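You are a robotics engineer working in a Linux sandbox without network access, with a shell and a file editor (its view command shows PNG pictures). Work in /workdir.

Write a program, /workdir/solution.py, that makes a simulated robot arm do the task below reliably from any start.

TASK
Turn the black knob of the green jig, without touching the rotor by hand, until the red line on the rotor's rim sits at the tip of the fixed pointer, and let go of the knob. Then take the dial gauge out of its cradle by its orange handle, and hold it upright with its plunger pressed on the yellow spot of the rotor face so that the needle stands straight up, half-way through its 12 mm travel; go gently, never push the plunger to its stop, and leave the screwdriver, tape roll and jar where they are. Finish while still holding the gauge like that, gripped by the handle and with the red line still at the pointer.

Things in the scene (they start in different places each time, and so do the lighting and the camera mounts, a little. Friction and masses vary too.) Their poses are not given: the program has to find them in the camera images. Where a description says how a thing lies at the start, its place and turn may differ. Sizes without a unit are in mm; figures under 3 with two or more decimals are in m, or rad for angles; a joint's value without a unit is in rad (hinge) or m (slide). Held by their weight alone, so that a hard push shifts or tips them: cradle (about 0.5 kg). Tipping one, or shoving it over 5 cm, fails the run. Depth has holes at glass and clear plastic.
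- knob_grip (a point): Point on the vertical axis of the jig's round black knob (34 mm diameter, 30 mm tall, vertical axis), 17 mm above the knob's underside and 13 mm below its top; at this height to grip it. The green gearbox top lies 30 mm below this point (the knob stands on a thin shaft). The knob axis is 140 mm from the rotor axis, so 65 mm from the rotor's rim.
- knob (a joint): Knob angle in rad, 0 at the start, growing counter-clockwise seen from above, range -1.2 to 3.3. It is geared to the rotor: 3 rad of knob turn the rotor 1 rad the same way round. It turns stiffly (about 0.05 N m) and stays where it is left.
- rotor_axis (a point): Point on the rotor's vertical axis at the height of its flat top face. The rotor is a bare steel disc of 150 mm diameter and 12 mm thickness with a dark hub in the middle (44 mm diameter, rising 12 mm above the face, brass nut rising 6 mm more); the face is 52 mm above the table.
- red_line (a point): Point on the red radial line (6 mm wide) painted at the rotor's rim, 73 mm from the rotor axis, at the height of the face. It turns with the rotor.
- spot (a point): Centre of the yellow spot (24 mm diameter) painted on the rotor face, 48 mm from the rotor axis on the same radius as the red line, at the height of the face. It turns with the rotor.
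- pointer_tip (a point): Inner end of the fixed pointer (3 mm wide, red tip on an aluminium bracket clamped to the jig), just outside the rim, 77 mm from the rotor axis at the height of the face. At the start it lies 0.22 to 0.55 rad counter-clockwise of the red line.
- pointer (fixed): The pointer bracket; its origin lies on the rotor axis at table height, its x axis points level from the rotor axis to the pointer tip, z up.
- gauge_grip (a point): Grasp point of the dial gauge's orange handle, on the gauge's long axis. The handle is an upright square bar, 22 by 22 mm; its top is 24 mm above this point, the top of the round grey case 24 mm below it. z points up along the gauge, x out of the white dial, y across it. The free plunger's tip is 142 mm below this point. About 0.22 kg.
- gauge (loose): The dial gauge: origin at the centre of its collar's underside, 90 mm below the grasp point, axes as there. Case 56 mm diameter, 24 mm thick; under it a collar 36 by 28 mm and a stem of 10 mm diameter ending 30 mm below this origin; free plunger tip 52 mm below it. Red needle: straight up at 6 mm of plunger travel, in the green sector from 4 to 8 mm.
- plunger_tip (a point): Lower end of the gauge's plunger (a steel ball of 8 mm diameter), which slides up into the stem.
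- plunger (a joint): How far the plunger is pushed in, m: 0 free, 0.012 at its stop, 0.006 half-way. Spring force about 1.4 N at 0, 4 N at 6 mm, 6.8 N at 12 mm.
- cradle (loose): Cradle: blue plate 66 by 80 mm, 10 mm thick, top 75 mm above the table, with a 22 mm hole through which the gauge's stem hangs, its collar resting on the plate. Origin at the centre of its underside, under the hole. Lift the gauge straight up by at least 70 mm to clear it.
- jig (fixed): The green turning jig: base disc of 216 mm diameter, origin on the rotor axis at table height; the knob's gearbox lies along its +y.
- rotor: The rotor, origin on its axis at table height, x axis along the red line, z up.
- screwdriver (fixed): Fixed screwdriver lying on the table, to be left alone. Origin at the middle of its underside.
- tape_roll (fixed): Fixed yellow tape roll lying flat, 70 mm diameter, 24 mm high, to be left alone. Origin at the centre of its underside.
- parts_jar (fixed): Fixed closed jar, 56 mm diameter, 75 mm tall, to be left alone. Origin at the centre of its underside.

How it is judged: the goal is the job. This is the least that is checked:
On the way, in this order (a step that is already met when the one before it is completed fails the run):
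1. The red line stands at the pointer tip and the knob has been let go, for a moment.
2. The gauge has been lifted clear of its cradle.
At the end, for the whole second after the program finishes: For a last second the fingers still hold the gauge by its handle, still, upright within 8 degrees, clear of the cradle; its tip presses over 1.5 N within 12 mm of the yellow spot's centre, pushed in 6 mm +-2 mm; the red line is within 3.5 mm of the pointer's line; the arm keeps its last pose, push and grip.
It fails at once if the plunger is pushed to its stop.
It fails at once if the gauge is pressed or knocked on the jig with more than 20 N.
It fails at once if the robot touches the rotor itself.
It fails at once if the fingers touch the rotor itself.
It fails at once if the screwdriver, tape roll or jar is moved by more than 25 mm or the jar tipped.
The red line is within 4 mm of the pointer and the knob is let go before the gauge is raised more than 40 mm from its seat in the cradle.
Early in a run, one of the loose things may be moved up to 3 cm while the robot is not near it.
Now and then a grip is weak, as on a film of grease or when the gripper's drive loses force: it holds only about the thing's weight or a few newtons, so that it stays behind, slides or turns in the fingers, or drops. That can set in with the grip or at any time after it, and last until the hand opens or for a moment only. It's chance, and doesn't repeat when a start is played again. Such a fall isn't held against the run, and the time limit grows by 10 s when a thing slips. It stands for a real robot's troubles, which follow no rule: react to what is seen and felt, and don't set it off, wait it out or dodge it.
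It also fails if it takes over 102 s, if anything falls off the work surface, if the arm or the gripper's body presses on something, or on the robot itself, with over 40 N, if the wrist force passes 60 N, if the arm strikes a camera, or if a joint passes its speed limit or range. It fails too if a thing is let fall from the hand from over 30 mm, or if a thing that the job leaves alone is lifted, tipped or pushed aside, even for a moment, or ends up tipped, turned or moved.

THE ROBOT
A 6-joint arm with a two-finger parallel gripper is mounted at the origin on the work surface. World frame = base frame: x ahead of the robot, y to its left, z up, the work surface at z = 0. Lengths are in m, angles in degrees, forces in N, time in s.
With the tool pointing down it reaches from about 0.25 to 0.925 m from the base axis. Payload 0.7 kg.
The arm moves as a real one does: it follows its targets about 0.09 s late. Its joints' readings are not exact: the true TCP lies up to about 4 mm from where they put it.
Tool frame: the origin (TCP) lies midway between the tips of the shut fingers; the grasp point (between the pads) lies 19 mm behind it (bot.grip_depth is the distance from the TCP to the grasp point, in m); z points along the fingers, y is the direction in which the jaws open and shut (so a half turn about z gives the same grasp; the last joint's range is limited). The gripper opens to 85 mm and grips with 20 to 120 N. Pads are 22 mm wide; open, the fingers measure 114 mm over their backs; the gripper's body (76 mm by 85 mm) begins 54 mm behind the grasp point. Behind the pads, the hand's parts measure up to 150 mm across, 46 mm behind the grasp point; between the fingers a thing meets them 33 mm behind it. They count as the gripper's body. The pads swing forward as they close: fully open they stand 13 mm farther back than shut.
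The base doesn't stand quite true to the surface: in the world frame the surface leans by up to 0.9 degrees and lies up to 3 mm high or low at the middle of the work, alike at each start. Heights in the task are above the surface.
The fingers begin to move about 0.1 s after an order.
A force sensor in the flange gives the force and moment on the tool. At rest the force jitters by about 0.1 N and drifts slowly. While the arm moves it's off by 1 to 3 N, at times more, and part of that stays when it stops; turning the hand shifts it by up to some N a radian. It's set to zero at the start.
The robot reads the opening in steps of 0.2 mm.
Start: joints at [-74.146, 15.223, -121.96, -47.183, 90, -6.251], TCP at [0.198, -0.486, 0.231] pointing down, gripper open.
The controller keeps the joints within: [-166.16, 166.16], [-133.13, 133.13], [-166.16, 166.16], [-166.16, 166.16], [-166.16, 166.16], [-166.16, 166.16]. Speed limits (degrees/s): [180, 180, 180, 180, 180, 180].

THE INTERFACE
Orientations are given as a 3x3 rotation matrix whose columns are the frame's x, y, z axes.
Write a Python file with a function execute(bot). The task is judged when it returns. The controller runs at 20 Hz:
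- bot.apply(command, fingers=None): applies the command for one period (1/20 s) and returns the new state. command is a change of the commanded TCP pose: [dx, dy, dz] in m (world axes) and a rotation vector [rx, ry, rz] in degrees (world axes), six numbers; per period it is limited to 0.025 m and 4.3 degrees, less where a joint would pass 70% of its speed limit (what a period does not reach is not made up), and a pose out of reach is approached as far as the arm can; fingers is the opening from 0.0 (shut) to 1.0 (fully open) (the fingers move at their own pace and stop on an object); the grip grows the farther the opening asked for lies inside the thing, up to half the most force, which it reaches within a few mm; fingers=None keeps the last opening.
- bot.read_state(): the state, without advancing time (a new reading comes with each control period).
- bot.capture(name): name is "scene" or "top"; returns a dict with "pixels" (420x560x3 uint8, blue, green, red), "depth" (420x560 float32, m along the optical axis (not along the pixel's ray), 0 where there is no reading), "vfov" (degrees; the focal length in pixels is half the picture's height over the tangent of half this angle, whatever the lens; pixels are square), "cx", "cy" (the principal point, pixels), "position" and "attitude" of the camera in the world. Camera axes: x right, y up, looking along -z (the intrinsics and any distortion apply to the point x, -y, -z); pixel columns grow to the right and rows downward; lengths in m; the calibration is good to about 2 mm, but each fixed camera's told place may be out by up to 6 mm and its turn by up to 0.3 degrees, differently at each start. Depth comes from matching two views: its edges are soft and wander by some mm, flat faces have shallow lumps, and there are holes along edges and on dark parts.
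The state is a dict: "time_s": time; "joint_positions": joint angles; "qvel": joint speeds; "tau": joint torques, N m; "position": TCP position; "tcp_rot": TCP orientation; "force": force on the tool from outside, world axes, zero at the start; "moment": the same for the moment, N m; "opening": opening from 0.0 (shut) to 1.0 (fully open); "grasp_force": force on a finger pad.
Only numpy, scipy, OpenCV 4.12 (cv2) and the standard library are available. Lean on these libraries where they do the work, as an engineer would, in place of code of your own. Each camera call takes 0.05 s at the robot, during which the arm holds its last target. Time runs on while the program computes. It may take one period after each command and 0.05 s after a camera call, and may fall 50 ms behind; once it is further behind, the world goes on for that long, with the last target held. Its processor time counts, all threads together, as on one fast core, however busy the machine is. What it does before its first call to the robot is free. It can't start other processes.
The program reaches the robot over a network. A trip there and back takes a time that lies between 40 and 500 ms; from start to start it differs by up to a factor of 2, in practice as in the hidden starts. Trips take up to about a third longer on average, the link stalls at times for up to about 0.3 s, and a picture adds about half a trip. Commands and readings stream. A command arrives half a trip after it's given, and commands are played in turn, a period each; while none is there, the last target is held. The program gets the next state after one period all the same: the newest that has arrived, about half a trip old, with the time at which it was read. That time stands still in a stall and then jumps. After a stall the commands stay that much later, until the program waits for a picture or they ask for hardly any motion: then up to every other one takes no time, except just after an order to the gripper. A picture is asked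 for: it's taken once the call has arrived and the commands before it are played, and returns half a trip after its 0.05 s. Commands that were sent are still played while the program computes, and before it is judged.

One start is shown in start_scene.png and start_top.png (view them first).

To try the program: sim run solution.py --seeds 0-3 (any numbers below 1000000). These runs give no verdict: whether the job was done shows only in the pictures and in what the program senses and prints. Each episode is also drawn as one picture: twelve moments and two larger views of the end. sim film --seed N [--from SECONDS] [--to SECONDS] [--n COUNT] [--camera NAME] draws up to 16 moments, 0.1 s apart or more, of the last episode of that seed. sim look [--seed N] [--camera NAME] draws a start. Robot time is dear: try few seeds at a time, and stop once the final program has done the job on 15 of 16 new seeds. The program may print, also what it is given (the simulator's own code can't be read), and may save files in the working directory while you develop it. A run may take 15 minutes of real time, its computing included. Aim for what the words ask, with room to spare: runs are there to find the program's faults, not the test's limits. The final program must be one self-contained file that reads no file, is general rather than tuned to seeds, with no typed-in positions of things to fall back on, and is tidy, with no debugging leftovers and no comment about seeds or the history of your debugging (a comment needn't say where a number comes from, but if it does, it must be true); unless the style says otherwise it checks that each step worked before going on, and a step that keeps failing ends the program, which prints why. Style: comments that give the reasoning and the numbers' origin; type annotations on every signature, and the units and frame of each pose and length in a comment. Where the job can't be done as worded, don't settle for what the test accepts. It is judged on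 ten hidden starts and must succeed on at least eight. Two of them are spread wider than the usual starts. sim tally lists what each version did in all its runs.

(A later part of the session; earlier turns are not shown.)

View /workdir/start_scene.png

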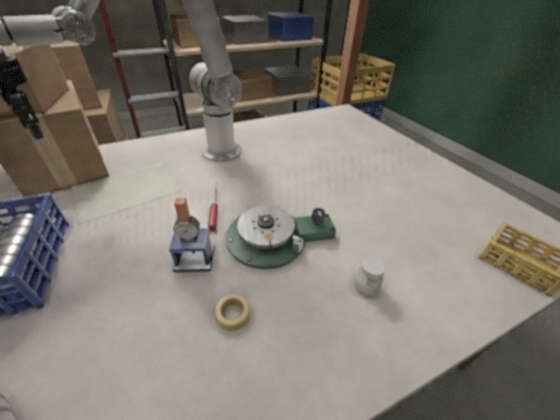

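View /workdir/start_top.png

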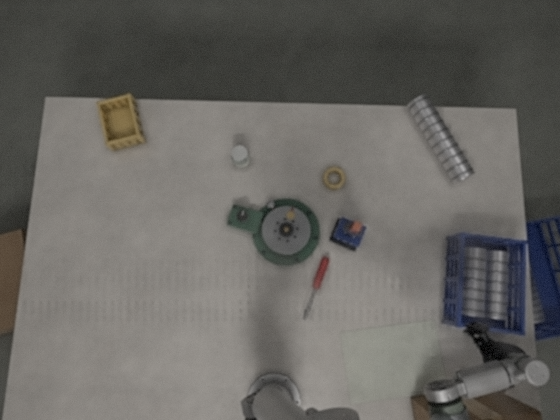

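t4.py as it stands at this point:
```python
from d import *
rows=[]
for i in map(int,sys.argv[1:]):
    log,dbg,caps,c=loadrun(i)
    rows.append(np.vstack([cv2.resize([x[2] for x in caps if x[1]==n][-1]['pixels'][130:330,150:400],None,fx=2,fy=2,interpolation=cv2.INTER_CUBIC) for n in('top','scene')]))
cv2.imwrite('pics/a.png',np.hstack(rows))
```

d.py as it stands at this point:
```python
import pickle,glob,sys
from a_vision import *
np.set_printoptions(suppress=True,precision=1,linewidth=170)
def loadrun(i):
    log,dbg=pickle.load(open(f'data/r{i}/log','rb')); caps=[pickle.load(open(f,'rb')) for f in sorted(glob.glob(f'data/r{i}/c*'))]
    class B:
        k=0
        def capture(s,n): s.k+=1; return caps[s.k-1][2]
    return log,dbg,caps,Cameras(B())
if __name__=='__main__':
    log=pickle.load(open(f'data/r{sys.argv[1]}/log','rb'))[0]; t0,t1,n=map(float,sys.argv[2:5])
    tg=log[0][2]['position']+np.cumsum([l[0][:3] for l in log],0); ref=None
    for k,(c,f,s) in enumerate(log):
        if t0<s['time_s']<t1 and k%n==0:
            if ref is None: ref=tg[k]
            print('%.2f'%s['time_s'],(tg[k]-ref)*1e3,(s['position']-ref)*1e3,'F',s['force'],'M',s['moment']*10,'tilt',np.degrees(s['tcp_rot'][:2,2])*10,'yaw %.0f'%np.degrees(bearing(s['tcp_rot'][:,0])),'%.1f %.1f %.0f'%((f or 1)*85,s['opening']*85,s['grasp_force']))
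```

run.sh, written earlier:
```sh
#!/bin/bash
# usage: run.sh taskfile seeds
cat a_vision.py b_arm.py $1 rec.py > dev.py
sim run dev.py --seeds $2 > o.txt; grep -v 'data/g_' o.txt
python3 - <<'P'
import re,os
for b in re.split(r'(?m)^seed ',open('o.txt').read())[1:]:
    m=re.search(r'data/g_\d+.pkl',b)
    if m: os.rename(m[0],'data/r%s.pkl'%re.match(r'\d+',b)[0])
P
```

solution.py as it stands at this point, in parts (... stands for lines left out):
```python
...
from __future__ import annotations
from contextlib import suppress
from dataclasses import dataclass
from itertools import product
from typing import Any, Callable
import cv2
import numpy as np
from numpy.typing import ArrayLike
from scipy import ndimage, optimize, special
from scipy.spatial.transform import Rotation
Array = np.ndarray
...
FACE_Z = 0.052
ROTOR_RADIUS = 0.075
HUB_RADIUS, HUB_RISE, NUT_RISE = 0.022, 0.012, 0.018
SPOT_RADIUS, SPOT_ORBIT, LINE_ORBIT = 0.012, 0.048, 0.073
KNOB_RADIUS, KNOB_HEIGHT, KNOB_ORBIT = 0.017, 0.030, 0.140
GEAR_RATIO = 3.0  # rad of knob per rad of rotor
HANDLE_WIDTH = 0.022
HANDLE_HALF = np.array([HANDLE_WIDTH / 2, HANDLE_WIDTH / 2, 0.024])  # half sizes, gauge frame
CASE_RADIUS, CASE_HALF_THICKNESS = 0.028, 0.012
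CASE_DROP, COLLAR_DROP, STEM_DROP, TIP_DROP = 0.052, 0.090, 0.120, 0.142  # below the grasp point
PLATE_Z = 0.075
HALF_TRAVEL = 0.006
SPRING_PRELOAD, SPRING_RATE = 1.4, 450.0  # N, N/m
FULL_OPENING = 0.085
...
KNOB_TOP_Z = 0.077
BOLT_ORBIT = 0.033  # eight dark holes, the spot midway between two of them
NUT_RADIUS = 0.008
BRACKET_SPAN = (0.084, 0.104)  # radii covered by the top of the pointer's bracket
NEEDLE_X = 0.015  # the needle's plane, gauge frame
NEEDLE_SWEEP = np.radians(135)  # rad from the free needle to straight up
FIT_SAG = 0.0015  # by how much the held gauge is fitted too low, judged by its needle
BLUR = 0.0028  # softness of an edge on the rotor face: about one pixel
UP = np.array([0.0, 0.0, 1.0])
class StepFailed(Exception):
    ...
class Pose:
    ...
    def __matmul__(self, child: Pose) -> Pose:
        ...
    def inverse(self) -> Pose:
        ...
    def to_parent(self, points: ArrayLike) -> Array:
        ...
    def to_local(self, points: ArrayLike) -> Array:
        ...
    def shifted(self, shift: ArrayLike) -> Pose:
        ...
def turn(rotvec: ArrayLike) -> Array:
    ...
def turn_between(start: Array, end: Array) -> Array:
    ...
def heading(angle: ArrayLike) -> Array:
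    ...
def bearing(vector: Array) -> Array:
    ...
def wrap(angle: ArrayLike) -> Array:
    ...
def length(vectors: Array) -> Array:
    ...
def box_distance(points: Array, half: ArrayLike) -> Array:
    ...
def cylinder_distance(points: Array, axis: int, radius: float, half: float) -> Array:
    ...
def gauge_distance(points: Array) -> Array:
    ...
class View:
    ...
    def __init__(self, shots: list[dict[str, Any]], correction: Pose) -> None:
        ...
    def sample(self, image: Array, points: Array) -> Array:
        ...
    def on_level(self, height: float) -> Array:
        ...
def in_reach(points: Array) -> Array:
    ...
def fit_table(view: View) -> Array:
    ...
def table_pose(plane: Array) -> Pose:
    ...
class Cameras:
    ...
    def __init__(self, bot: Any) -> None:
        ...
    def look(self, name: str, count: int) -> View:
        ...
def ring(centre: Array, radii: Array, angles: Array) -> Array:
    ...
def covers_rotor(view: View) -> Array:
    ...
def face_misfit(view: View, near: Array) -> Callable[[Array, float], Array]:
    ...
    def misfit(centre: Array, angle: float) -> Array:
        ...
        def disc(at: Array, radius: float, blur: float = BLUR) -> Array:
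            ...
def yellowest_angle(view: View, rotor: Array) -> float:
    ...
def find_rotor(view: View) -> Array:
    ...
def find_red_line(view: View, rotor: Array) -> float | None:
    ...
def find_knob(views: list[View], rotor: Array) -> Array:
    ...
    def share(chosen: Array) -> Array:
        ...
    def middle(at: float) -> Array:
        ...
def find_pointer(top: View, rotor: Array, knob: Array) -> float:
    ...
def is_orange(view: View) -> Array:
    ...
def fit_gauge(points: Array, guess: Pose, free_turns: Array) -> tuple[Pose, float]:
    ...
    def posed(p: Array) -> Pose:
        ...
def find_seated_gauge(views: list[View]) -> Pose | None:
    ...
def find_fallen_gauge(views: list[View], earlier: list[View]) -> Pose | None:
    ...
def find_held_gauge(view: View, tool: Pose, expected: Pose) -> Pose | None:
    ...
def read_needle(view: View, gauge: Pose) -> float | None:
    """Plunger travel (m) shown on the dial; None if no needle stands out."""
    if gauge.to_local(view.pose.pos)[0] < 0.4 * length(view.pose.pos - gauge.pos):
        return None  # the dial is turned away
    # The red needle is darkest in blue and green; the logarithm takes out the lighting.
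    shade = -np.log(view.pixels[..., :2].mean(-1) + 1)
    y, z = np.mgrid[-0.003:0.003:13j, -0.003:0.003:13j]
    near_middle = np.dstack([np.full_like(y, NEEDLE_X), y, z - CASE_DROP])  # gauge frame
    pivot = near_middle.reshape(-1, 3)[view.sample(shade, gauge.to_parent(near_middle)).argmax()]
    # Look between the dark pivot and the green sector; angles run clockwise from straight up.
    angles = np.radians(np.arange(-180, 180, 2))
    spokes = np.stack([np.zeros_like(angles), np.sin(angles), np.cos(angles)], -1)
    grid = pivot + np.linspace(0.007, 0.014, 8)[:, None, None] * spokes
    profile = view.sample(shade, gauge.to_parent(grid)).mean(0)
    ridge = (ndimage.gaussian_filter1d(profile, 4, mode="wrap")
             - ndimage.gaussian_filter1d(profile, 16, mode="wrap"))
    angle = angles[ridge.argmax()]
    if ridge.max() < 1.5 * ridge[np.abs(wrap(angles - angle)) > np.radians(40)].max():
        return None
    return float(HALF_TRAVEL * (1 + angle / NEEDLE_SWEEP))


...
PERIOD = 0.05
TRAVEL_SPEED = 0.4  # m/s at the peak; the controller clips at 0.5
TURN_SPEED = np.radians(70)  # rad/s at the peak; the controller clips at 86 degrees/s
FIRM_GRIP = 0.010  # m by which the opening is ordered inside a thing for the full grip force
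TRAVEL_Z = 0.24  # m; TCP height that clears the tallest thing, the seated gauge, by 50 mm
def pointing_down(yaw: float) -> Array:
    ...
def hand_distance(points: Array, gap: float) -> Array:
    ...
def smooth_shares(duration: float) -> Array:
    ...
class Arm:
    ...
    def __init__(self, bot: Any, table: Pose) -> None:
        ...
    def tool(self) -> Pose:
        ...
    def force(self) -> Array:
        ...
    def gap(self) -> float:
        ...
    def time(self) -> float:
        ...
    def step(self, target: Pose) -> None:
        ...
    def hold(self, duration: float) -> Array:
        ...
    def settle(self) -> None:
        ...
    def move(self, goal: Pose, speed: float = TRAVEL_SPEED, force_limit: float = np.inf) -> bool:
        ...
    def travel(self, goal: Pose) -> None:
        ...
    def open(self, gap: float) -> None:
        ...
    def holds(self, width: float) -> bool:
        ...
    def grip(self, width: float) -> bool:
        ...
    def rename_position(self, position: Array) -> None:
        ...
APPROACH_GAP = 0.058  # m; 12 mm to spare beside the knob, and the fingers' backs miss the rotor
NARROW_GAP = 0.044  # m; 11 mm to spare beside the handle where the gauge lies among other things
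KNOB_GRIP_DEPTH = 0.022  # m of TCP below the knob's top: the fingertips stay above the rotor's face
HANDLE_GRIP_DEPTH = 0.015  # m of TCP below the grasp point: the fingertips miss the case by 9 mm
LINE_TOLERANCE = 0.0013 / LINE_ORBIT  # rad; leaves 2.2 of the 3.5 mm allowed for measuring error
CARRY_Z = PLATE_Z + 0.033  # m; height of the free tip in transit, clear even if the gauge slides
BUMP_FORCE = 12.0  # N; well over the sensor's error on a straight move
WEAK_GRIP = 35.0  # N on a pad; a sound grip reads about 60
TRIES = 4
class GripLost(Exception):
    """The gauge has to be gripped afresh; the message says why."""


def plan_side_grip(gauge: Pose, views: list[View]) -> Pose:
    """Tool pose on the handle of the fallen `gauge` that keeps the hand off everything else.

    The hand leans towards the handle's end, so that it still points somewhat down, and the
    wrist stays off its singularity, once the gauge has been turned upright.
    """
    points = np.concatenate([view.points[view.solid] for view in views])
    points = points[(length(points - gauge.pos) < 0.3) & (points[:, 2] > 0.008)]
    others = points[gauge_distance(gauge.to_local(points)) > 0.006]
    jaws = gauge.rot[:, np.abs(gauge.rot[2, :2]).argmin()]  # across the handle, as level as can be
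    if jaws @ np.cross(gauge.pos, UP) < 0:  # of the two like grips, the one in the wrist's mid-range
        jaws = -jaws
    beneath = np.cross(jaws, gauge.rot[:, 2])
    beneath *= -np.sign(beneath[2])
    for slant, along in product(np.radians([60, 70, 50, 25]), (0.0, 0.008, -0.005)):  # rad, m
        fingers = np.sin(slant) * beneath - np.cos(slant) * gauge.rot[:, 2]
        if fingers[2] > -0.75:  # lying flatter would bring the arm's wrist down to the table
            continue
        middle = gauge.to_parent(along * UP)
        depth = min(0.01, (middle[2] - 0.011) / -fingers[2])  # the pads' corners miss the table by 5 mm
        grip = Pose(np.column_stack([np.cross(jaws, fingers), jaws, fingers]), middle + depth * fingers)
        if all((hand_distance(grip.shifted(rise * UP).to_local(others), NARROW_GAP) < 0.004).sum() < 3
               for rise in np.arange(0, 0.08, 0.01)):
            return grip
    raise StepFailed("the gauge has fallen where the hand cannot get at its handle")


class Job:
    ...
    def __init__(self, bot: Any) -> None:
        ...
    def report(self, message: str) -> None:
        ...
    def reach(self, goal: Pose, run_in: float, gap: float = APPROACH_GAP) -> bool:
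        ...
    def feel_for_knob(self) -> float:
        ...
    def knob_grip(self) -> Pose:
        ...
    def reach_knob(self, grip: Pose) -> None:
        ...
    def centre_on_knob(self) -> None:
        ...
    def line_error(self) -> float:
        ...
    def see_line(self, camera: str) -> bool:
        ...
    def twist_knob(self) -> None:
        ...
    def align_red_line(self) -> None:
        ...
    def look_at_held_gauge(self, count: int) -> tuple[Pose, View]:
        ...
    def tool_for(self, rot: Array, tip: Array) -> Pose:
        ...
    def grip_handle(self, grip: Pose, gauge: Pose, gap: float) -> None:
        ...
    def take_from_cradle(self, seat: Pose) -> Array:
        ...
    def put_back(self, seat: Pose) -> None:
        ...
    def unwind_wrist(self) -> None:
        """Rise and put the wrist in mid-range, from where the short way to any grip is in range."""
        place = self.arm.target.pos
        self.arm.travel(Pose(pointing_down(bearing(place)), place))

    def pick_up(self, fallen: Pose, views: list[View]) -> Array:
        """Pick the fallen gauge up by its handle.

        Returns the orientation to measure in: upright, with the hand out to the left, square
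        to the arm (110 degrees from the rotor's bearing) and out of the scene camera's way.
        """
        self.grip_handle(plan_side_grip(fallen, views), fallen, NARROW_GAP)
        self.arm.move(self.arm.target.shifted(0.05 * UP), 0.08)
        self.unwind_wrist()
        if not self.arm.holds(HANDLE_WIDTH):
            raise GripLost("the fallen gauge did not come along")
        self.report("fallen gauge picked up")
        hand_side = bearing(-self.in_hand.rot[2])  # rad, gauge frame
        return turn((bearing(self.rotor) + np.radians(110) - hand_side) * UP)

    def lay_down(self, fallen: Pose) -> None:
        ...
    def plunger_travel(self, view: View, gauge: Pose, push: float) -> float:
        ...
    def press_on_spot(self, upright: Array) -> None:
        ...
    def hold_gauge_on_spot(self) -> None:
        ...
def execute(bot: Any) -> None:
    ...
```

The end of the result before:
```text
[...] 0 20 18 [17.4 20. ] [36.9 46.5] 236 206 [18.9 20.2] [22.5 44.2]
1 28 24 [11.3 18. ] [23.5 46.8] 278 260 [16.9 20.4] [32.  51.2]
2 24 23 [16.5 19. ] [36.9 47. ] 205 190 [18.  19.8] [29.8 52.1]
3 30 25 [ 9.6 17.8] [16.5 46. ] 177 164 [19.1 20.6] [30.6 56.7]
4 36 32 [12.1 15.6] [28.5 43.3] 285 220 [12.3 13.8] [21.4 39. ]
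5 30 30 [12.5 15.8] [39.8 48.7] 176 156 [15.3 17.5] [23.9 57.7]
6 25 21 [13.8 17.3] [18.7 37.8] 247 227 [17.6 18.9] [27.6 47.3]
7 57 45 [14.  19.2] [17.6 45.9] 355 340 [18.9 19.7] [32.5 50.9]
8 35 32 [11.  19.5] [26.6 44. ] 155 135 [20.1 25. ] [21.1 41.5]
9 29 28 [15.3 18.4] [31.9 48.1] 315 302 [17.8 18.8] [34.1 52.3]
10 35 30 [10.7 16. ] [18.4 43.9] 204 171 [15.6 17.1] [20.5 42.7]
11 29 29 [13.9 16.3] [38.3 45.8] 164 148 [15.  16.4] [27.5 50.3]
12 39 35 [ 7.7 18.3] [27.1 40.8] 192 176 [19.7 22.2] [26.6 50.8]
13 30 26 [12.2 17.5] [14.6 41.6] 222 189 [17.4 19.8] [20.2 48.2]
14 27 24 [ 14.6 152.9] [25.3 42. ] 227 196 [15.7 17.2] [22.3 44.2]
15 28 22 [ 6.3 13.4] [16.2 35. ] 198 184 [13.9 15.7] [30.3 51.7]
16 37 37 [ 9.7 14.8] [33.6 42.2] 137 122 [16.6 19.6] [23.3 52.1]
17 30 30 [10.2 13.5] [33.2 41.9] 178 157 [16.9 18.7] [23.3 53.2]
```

```bash
cd /workdir; ./run.sh c_task.py 21,23,24,25
```

```text
seed 21: ran (65.26 s, 0.6 s of it while the program computed)
  peaks (forces smoothed over 0.04 s; joint_speed as a share of its limit): {'wrist_N': 14.24, 'joint_speed': 0.38}
  printed:
      2.8 s  red line 37.8 degrees short of the pointer
     15.3 s  knob felt 5.8 mm from where it was seen
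     25.4 s  red line +0.0 mm from the pointer
     35.3 s  gauge lifted clear of its cradle
    DROP [0.58435989 0.03903602 0.24056296]
     38.6 s  the gauge is not where the fingers should hold it
     54.2 s  fallen gauge picked up
     61.6 s  travel by height 2.5 mm, by force 2.2 mm, by needle 3.1 mm
     63.0 s  travel by height 7.5 mm, by force 6.5 mm, by needle 6.2 mm
     63.8 s  travel by height 7.1 mm, by force 6.3 mm, by needle 6.4 mm
     63.8 s  done: tip 3.0 mm from the spot's centre, gauge leaning 1.4 degrees
seed 23: ran (50.26 s, 0.6 s of it while the program computed)
  peaks (forces smoothed over 0.04 s; joint_speed as a share of its limit): {'wrist_N': 11.8, 'joint_speed': 0.68}
  printed:
      2.8 s  red line 39.0 degrees short of the pointer
     15.2 s  knob felt 4.4 mm from where it was seen
     25.2 s  red line +0.4 mm from the pointer
     35.2 s  gauge lifted clear of its cradle
    DROP [0.57020358 0.05946398 0.23571617]
     38.6 s  the gauge is not where the fingers should hold it
    stopped: the arm does not reach its target
seed 24: ran (43.27 s, 0.69 s of it while the program computed)
  peaks (forces smoothed over 0.04 s; joint_speed as a share of its limit): {'wrist_N': 18.51, 'joint_speed': 0.41}
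  printed:
      2.8 s  red line 38.3 degrees short of the pointer
     15.5 s  knob felt 3.3 mm from where it was seen
     24.0 s  red line -0.9 mm from the pointer
     34.2 s  gauge lifted clear of its cradle
    DROP [ 0.6050213  -0.0914643   0.23451439]
     37.3 s  the gauge is not where the fingers should hold it
    stopped: the gauge has fallen where the hand cannot get at its handle
seed 25: ran (74.22 s, 0.48 s of it while the program computed)
  peaks (forces smoothed over 0.04 s; joint_speed as a share of its limit): {'wrist_N': 17.79, 'joint_speed': 0.43}
  printed:
      2.1 s  red line 50.2 degrees short of the pointer
     14.0 s  knob felt 3.0 mm from where it was seen
     24.6 s  red line +0.1 mm from the pointer
     32.3 s  the gauge slid 25 mm and swung 0 degrees as it was lifted
     45.0 s  gauge lifted clear of its cradle
    DROP [0.52989122 0.00851281 0.23138342]
     48.0 s  the gauge is not where the fingers should hold it
     63.2 s  fallen gauge picked up
     70.0 s  travel by height 3.9 mm, by force 3.9 mm, by needle unread
     71.2 s  travel by height 5.1 mm, by force 5.9 mm, by needle unread
     72.2 s  travel by height 5.7 mm, by force 7.6 mm, by needle unread
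     72.8 s  travel by height 5.7 mm, by force 7.4 mm, by needle unread
     72.8 s  done: tip 0.9 mm from the spot's centre, gauge leaning 0.3 degrees
seed 21 drawn, picture: /workdir/pics/film_38_21.png
seed 23 drawn, picture: /workdir/pics/film_38_23.png
seed 24 drawn, picture: /workdir/pics/film_38_24.png
seed 25 drawn, picture: /workdir/pics/film_38_25.png
4 run
```

View /workdir/pics/film_38_21.png

View /workdir/pics/film_38_23.png

```bash
cd /workdir; python3 t4.py 24 25; python3 - <<'E'
from d import *
for i in (21,23,25):
    log=pickle.load(open(f'data/r{i}/log','rb'))[0]; q=np.array([l[2]['joint_positions'] for l in log]); print(i,q.min(0),q.max(0))
    if i==23:
        for l in log[-140::12]: print(l[2]['time_s'],l[2]['joint_positions'],l[2]['position']*1e3,l[2]['tcp_rot'][:,2]*10)
E
```

View /workdir/pics/a.png

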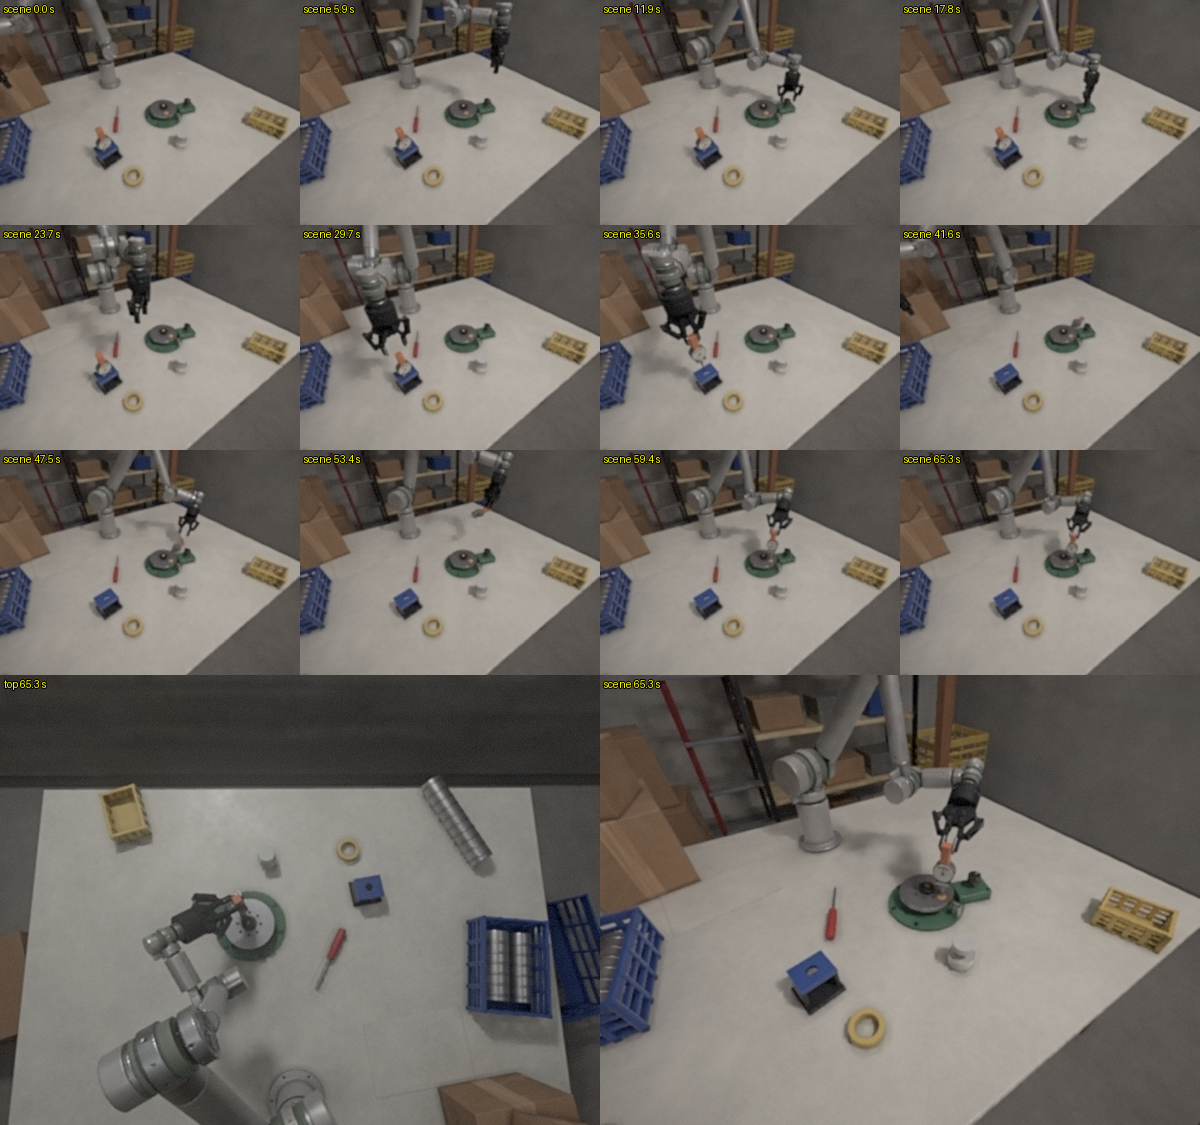

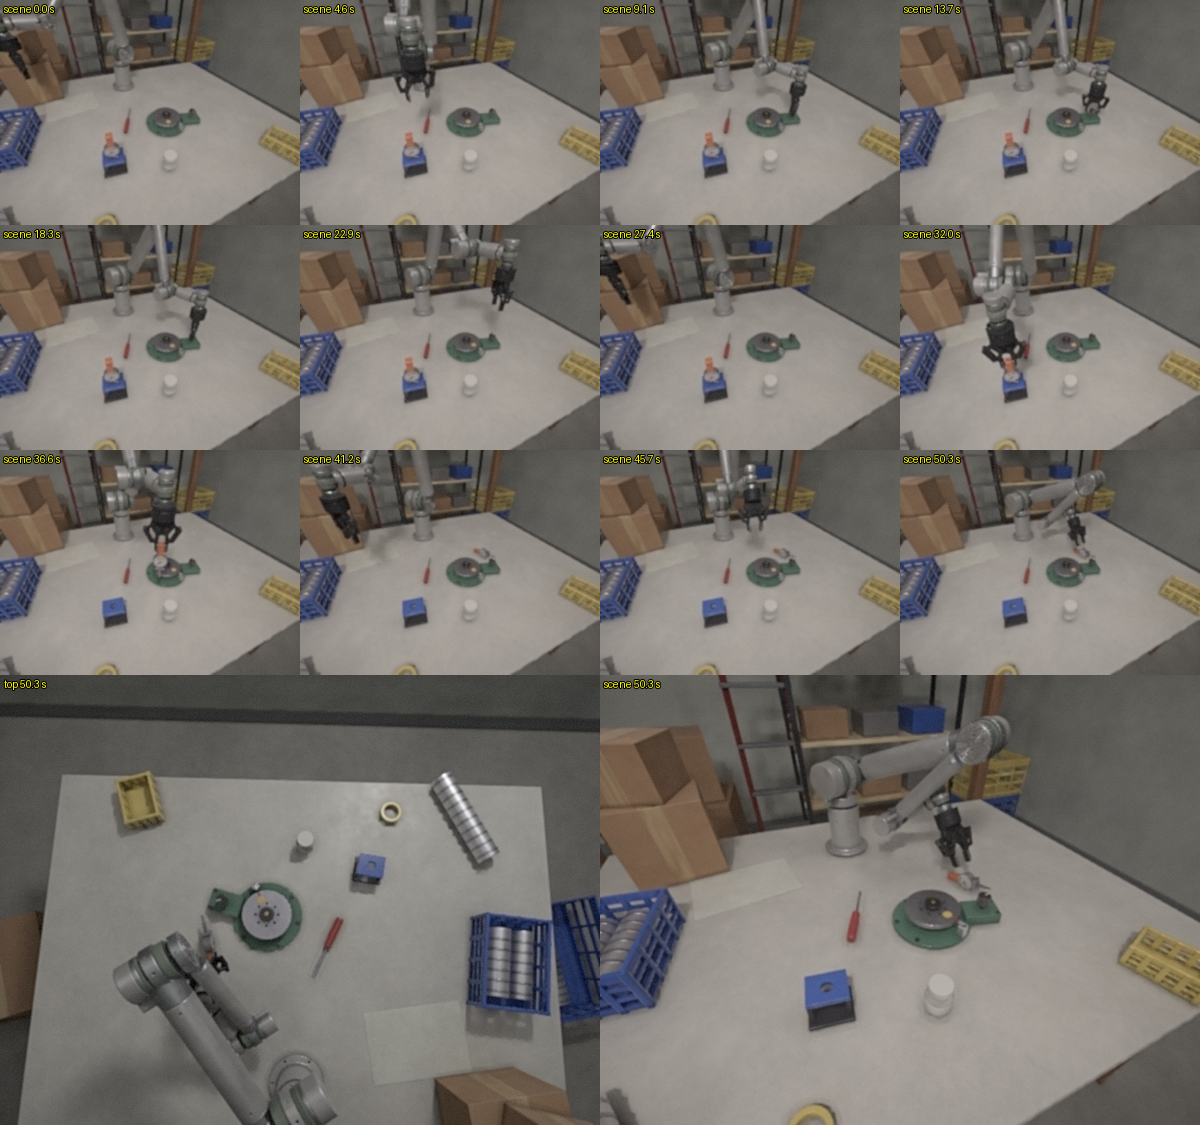

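```text
21 [ -74.8   14.5 -132.8  -90.2   30.5  -62.1] [  45.1   46.3 -103.7  -22.5   90.6   78.7]
23 [ -74.5   12.  -160.4 -166.2   82.6  -63.9] [ 33.6  71.  -97.4 -36.9  90.3  53.3]
39.7333 [   0.9   16.8 -119.1  -45.9   90.3   36.3] [538.2  66.8 232.3] [ -0.    0.1 -10. ]
40.4417 [ -18.5   16.  -120.   -46.    90.3   25.2] [ 523.8 -114.1  234.5] [  0.    0.1 -10. ]
41.0417 [ -43.6   15.2 -121.1  -46.2   90.3   10.9] [ 420.7 -320.4  235. ] [  0.   0. -10.]
43.6833 [ -74.4   14.4 -122.2  -46.5   90.    -6.5] [ 194.  -483.7  235.7] [  0.   0. -10.]
44.2833 [ -63.7   13.2 -126.6  -53.6   90.    -4.4] [ 276.4 -430.4  236.6] [  0.3  -0.6 -10. ]
44.8833 [ -37.5   12.  -136.4  -71.    89.7    1.2] [ 419.8 -251.2  238.2] [ 1.7 -1.4 -9.8]
45.4833 [ -10.7   13.5 -145.5  -90.6   88.2    7.1] [466.6 -37.3 242.6] [ 3.6 -1.  -9.3]
46.0833 [  12.8   18.9 -152.8 -110.3   85.8   12.4] [428.8 139.6 242.1] [ 4.8  0.3 -8.7]
46.6833 [  32.7   26.8 -158.3 -129.1   83.1   16.8] [349.8 261.8 239.8] [ 5.3  2.  -8.2]
47.2833 [  32.9   64.6 -158.2 -165.4   83.    17.1] [351.8 264.1 109.7] [ 5.2  1.9 -8.4]
47.8833 [  33.6   70.9 -152.5 -166.2   82.6   17.6] [363.5 276.4  66.1] [ 5.2  1.9 -8.3]
48.4833 [  33.6   70.9 -152.4 -166.2   82.6   17.6] [363.7 276.7  65.9] [ 5.2  1.9 -8.3]
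25 [ -74.3   13.1 -137.1  -89.7   29.9  -81.2] [ 36.6  52.8 -87.6 -11.6  90.7  84.8]
```

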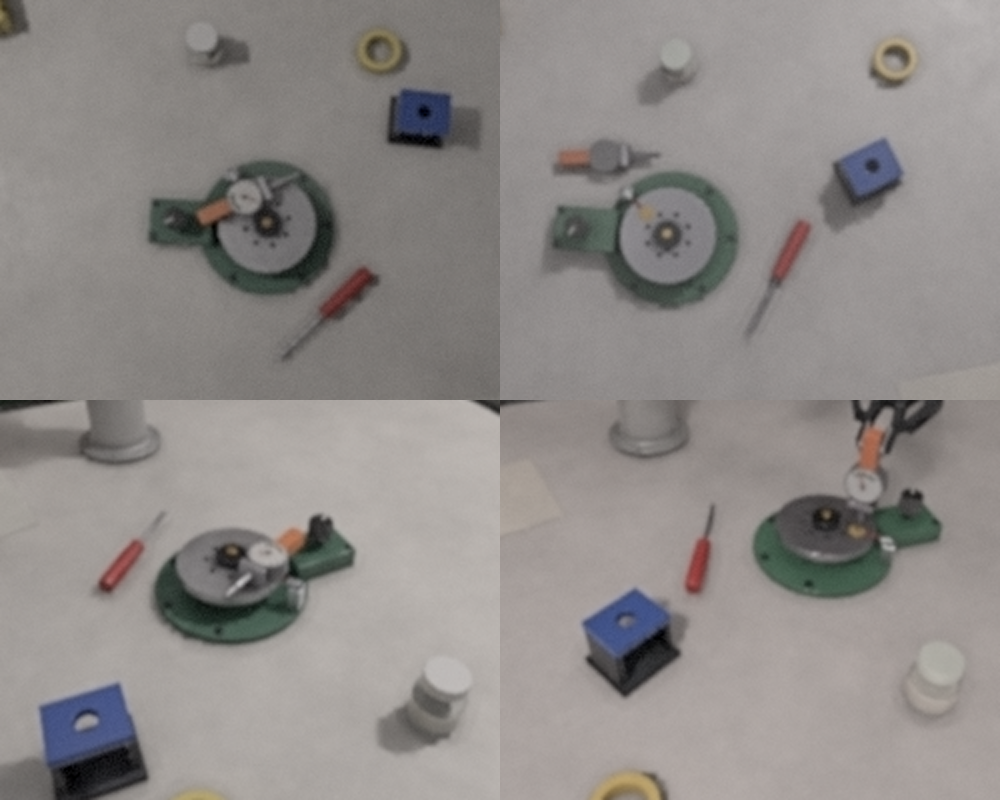

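```bash
cd /workdir; python3 - <<'E'
def rep(s,a,b):
    assert s.count(a)==1,a
    return s.replace(a,b)
s=open('c_task.py').read()
i=s.index("    for slant, along in product"); j=s.index("        grip = Pose(np.column_stack([np.cross(jaws")
s=s[:i]+'''    # Fingers that point outwards fold the wrist down and in; near the base, joint 4 runs out.
    outward_limit = np.interp(length(gauge.pos[:2]), [0.35, 0.6], [0.1, 0.52])
    for slant, along, full_depth in product(np.radians([60, 70, 50, 80, 90, 25]),  # from the gauge's axis
                                            (0.0, 0.008, 0.014), (0.01, 0.002)):  # m, best first
        fingers = np.sin(slant) * beneath - np.cos(slant) * gauge.rot[:, 2]
        if fingers[2] > -0.75 or fingers @ heading(bearing(gauge.pos)) > outward_limit:
            continue
        middle = gauge.to_parent(along * UP)
        depth = min(full_depth, (middle[2] - 0.011) / -fingers[2])  # the pads' corners miss the table
'''+s[j:]
s=rep(s,'''The hand leans towards the handle's end, so that it still points somewhat down, and the
    wrist stays off its singularity, once the gauge has been turned upright.''','''Where it can, the hand leans towards the handle's end, so that it still points somewhat
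    down once the gauge has been turned upright.''')
s=rep(s,'''upright, with the hand out to the left, square
        to the arm (110 degrees from the rotor's bearing) and out of the scene camera's way.''','''upright, with the hand out to the left, where
        it is not in the scene camera's way.''')
s=rep(s,'''        return turn((bearing(self.rotor) + np.radians(110) - hand_side) * UP)''','''        # At 110 degrees from the rotor's bearing the hand is square to the arm. For a nearly
        # level hand that is the wrist's singularity, so such a hand is carried farther out.
        left = np.radians(np.interp(-self.in_hand.rot[2, 2], [0.2, 0.5], [75, 110]))
        return turn((bearing(self.rotor) + left - hand_side) * UP)''')
open('c_task.py','w').write(s)
s=open('a_vision.py').read()
s=rep(s,'''    if gauge.to_local(view.pose.pos)[0] < 0.4 * length(view.pose.pos - gauge.pos):
        return None  # the dial is turned away
''','''    camera = gauge.to_local(view.pose.pos)
    if abs(camera[0]) < 0.4 * length(camera):
        return None  # the dial is seen edge-on
    if camera[0] < 0:  # the fit cannot tell front from back, so try the side that shows
        gauge = gauge @ Pose(turn(np.pi * UP), np.zeros(3))
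''')
open('a_vision.py','w').write(s)
E
cat a_vision.py b_arm.py c_task.py > solution.py
cat > t6.py <<'E'
from d import *
import time
src=open('solution.py').read().replace("    angle = angles[ridge.argmax()]\n","    angle = angles[ridge.argmax()]; print('%.3f/%.3f'%(ridge.max(),ridge[np.abs(wrap(angles - angle)) > np.radians(40)].max()),end=' ')\n")
open('sdbg.py','w').write(src); import sdbg as S
for i in (4,5,6,7,8,9,10,11):
    log,dbg,caps,c=loadrun(i)
    for k in (0,2,4):
        cs=caps[len(caps)-2-k:len(caps)-k]; st=log[cs[0][0]][2]; tool=c.table.inverse()@Pose(st['tcp_rot'],st['position'])
        v=View([x[2] for x in cs],c.corrections['scene']); g=S.find_held_gauge(v,tool,tool@Pose(np.diag([1.,-1,-1]),np.array([0,0,-.015]))); S.read_needle(v,g)
    print()
for i in (20,22,23,24):
    log,dbg,caps,c=loadrun(i)
    V=[View([x[2] for x in caps[-4:] if x[1]==n and x[0]==caps[-1][0]],c.corrections[n]) for n in ('top','scene')]
    t=time.time(); g=S.find_fallen_gauge(V,list(c.start_views.values()))
    try: p=S.plan_side_grip(g,V); print(i,g.to_local(p.pos)*1e3,p.rot[:,2].round(2).tolist(),np.degrees(np.arccos(-p.rot[:,2]@g.rot[:,2])),time.time()-t)
    except Exception as e: print(i,repr(e),time.time()-t)
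E
OPENBLAS_NUM_THREADS=1 python3 t6.py
```

```text
0.062/0.007 0.063/0.004 0.033/0.008 
0.082/0.008 0.086/0.007 0.063/0.007 
0.059/0.005 0.052/0.009 0.048/0.007 
0.054/0.001 0.054/0.002 0.035/0.004 
0.044/0.003 0.034/0.007 0.028/0.009 
0.073/0.005 0.055/0.003 0.050/0.000 
0.043/0.006 0.041/0.004 0.030/0.007 
0.080/0.004 0.083/0.006 0.043/0.012 
20 [0. 2. 0.] [0.12, -0.47, -0.87] 90.0 0.14315176010131836
22 StepFailed('the gauge has fallen where the hand cannot get at its handle') 0.2989513874053955
23 [-0.   3.9  0. ] [0.21, 0.13, -0.97] 90.0 0.20829463005065918
24 [-1.7 -0.  -1. ] [0.24, -0.48, -0.84] 59.999999999999986 0.2432398796081543
```

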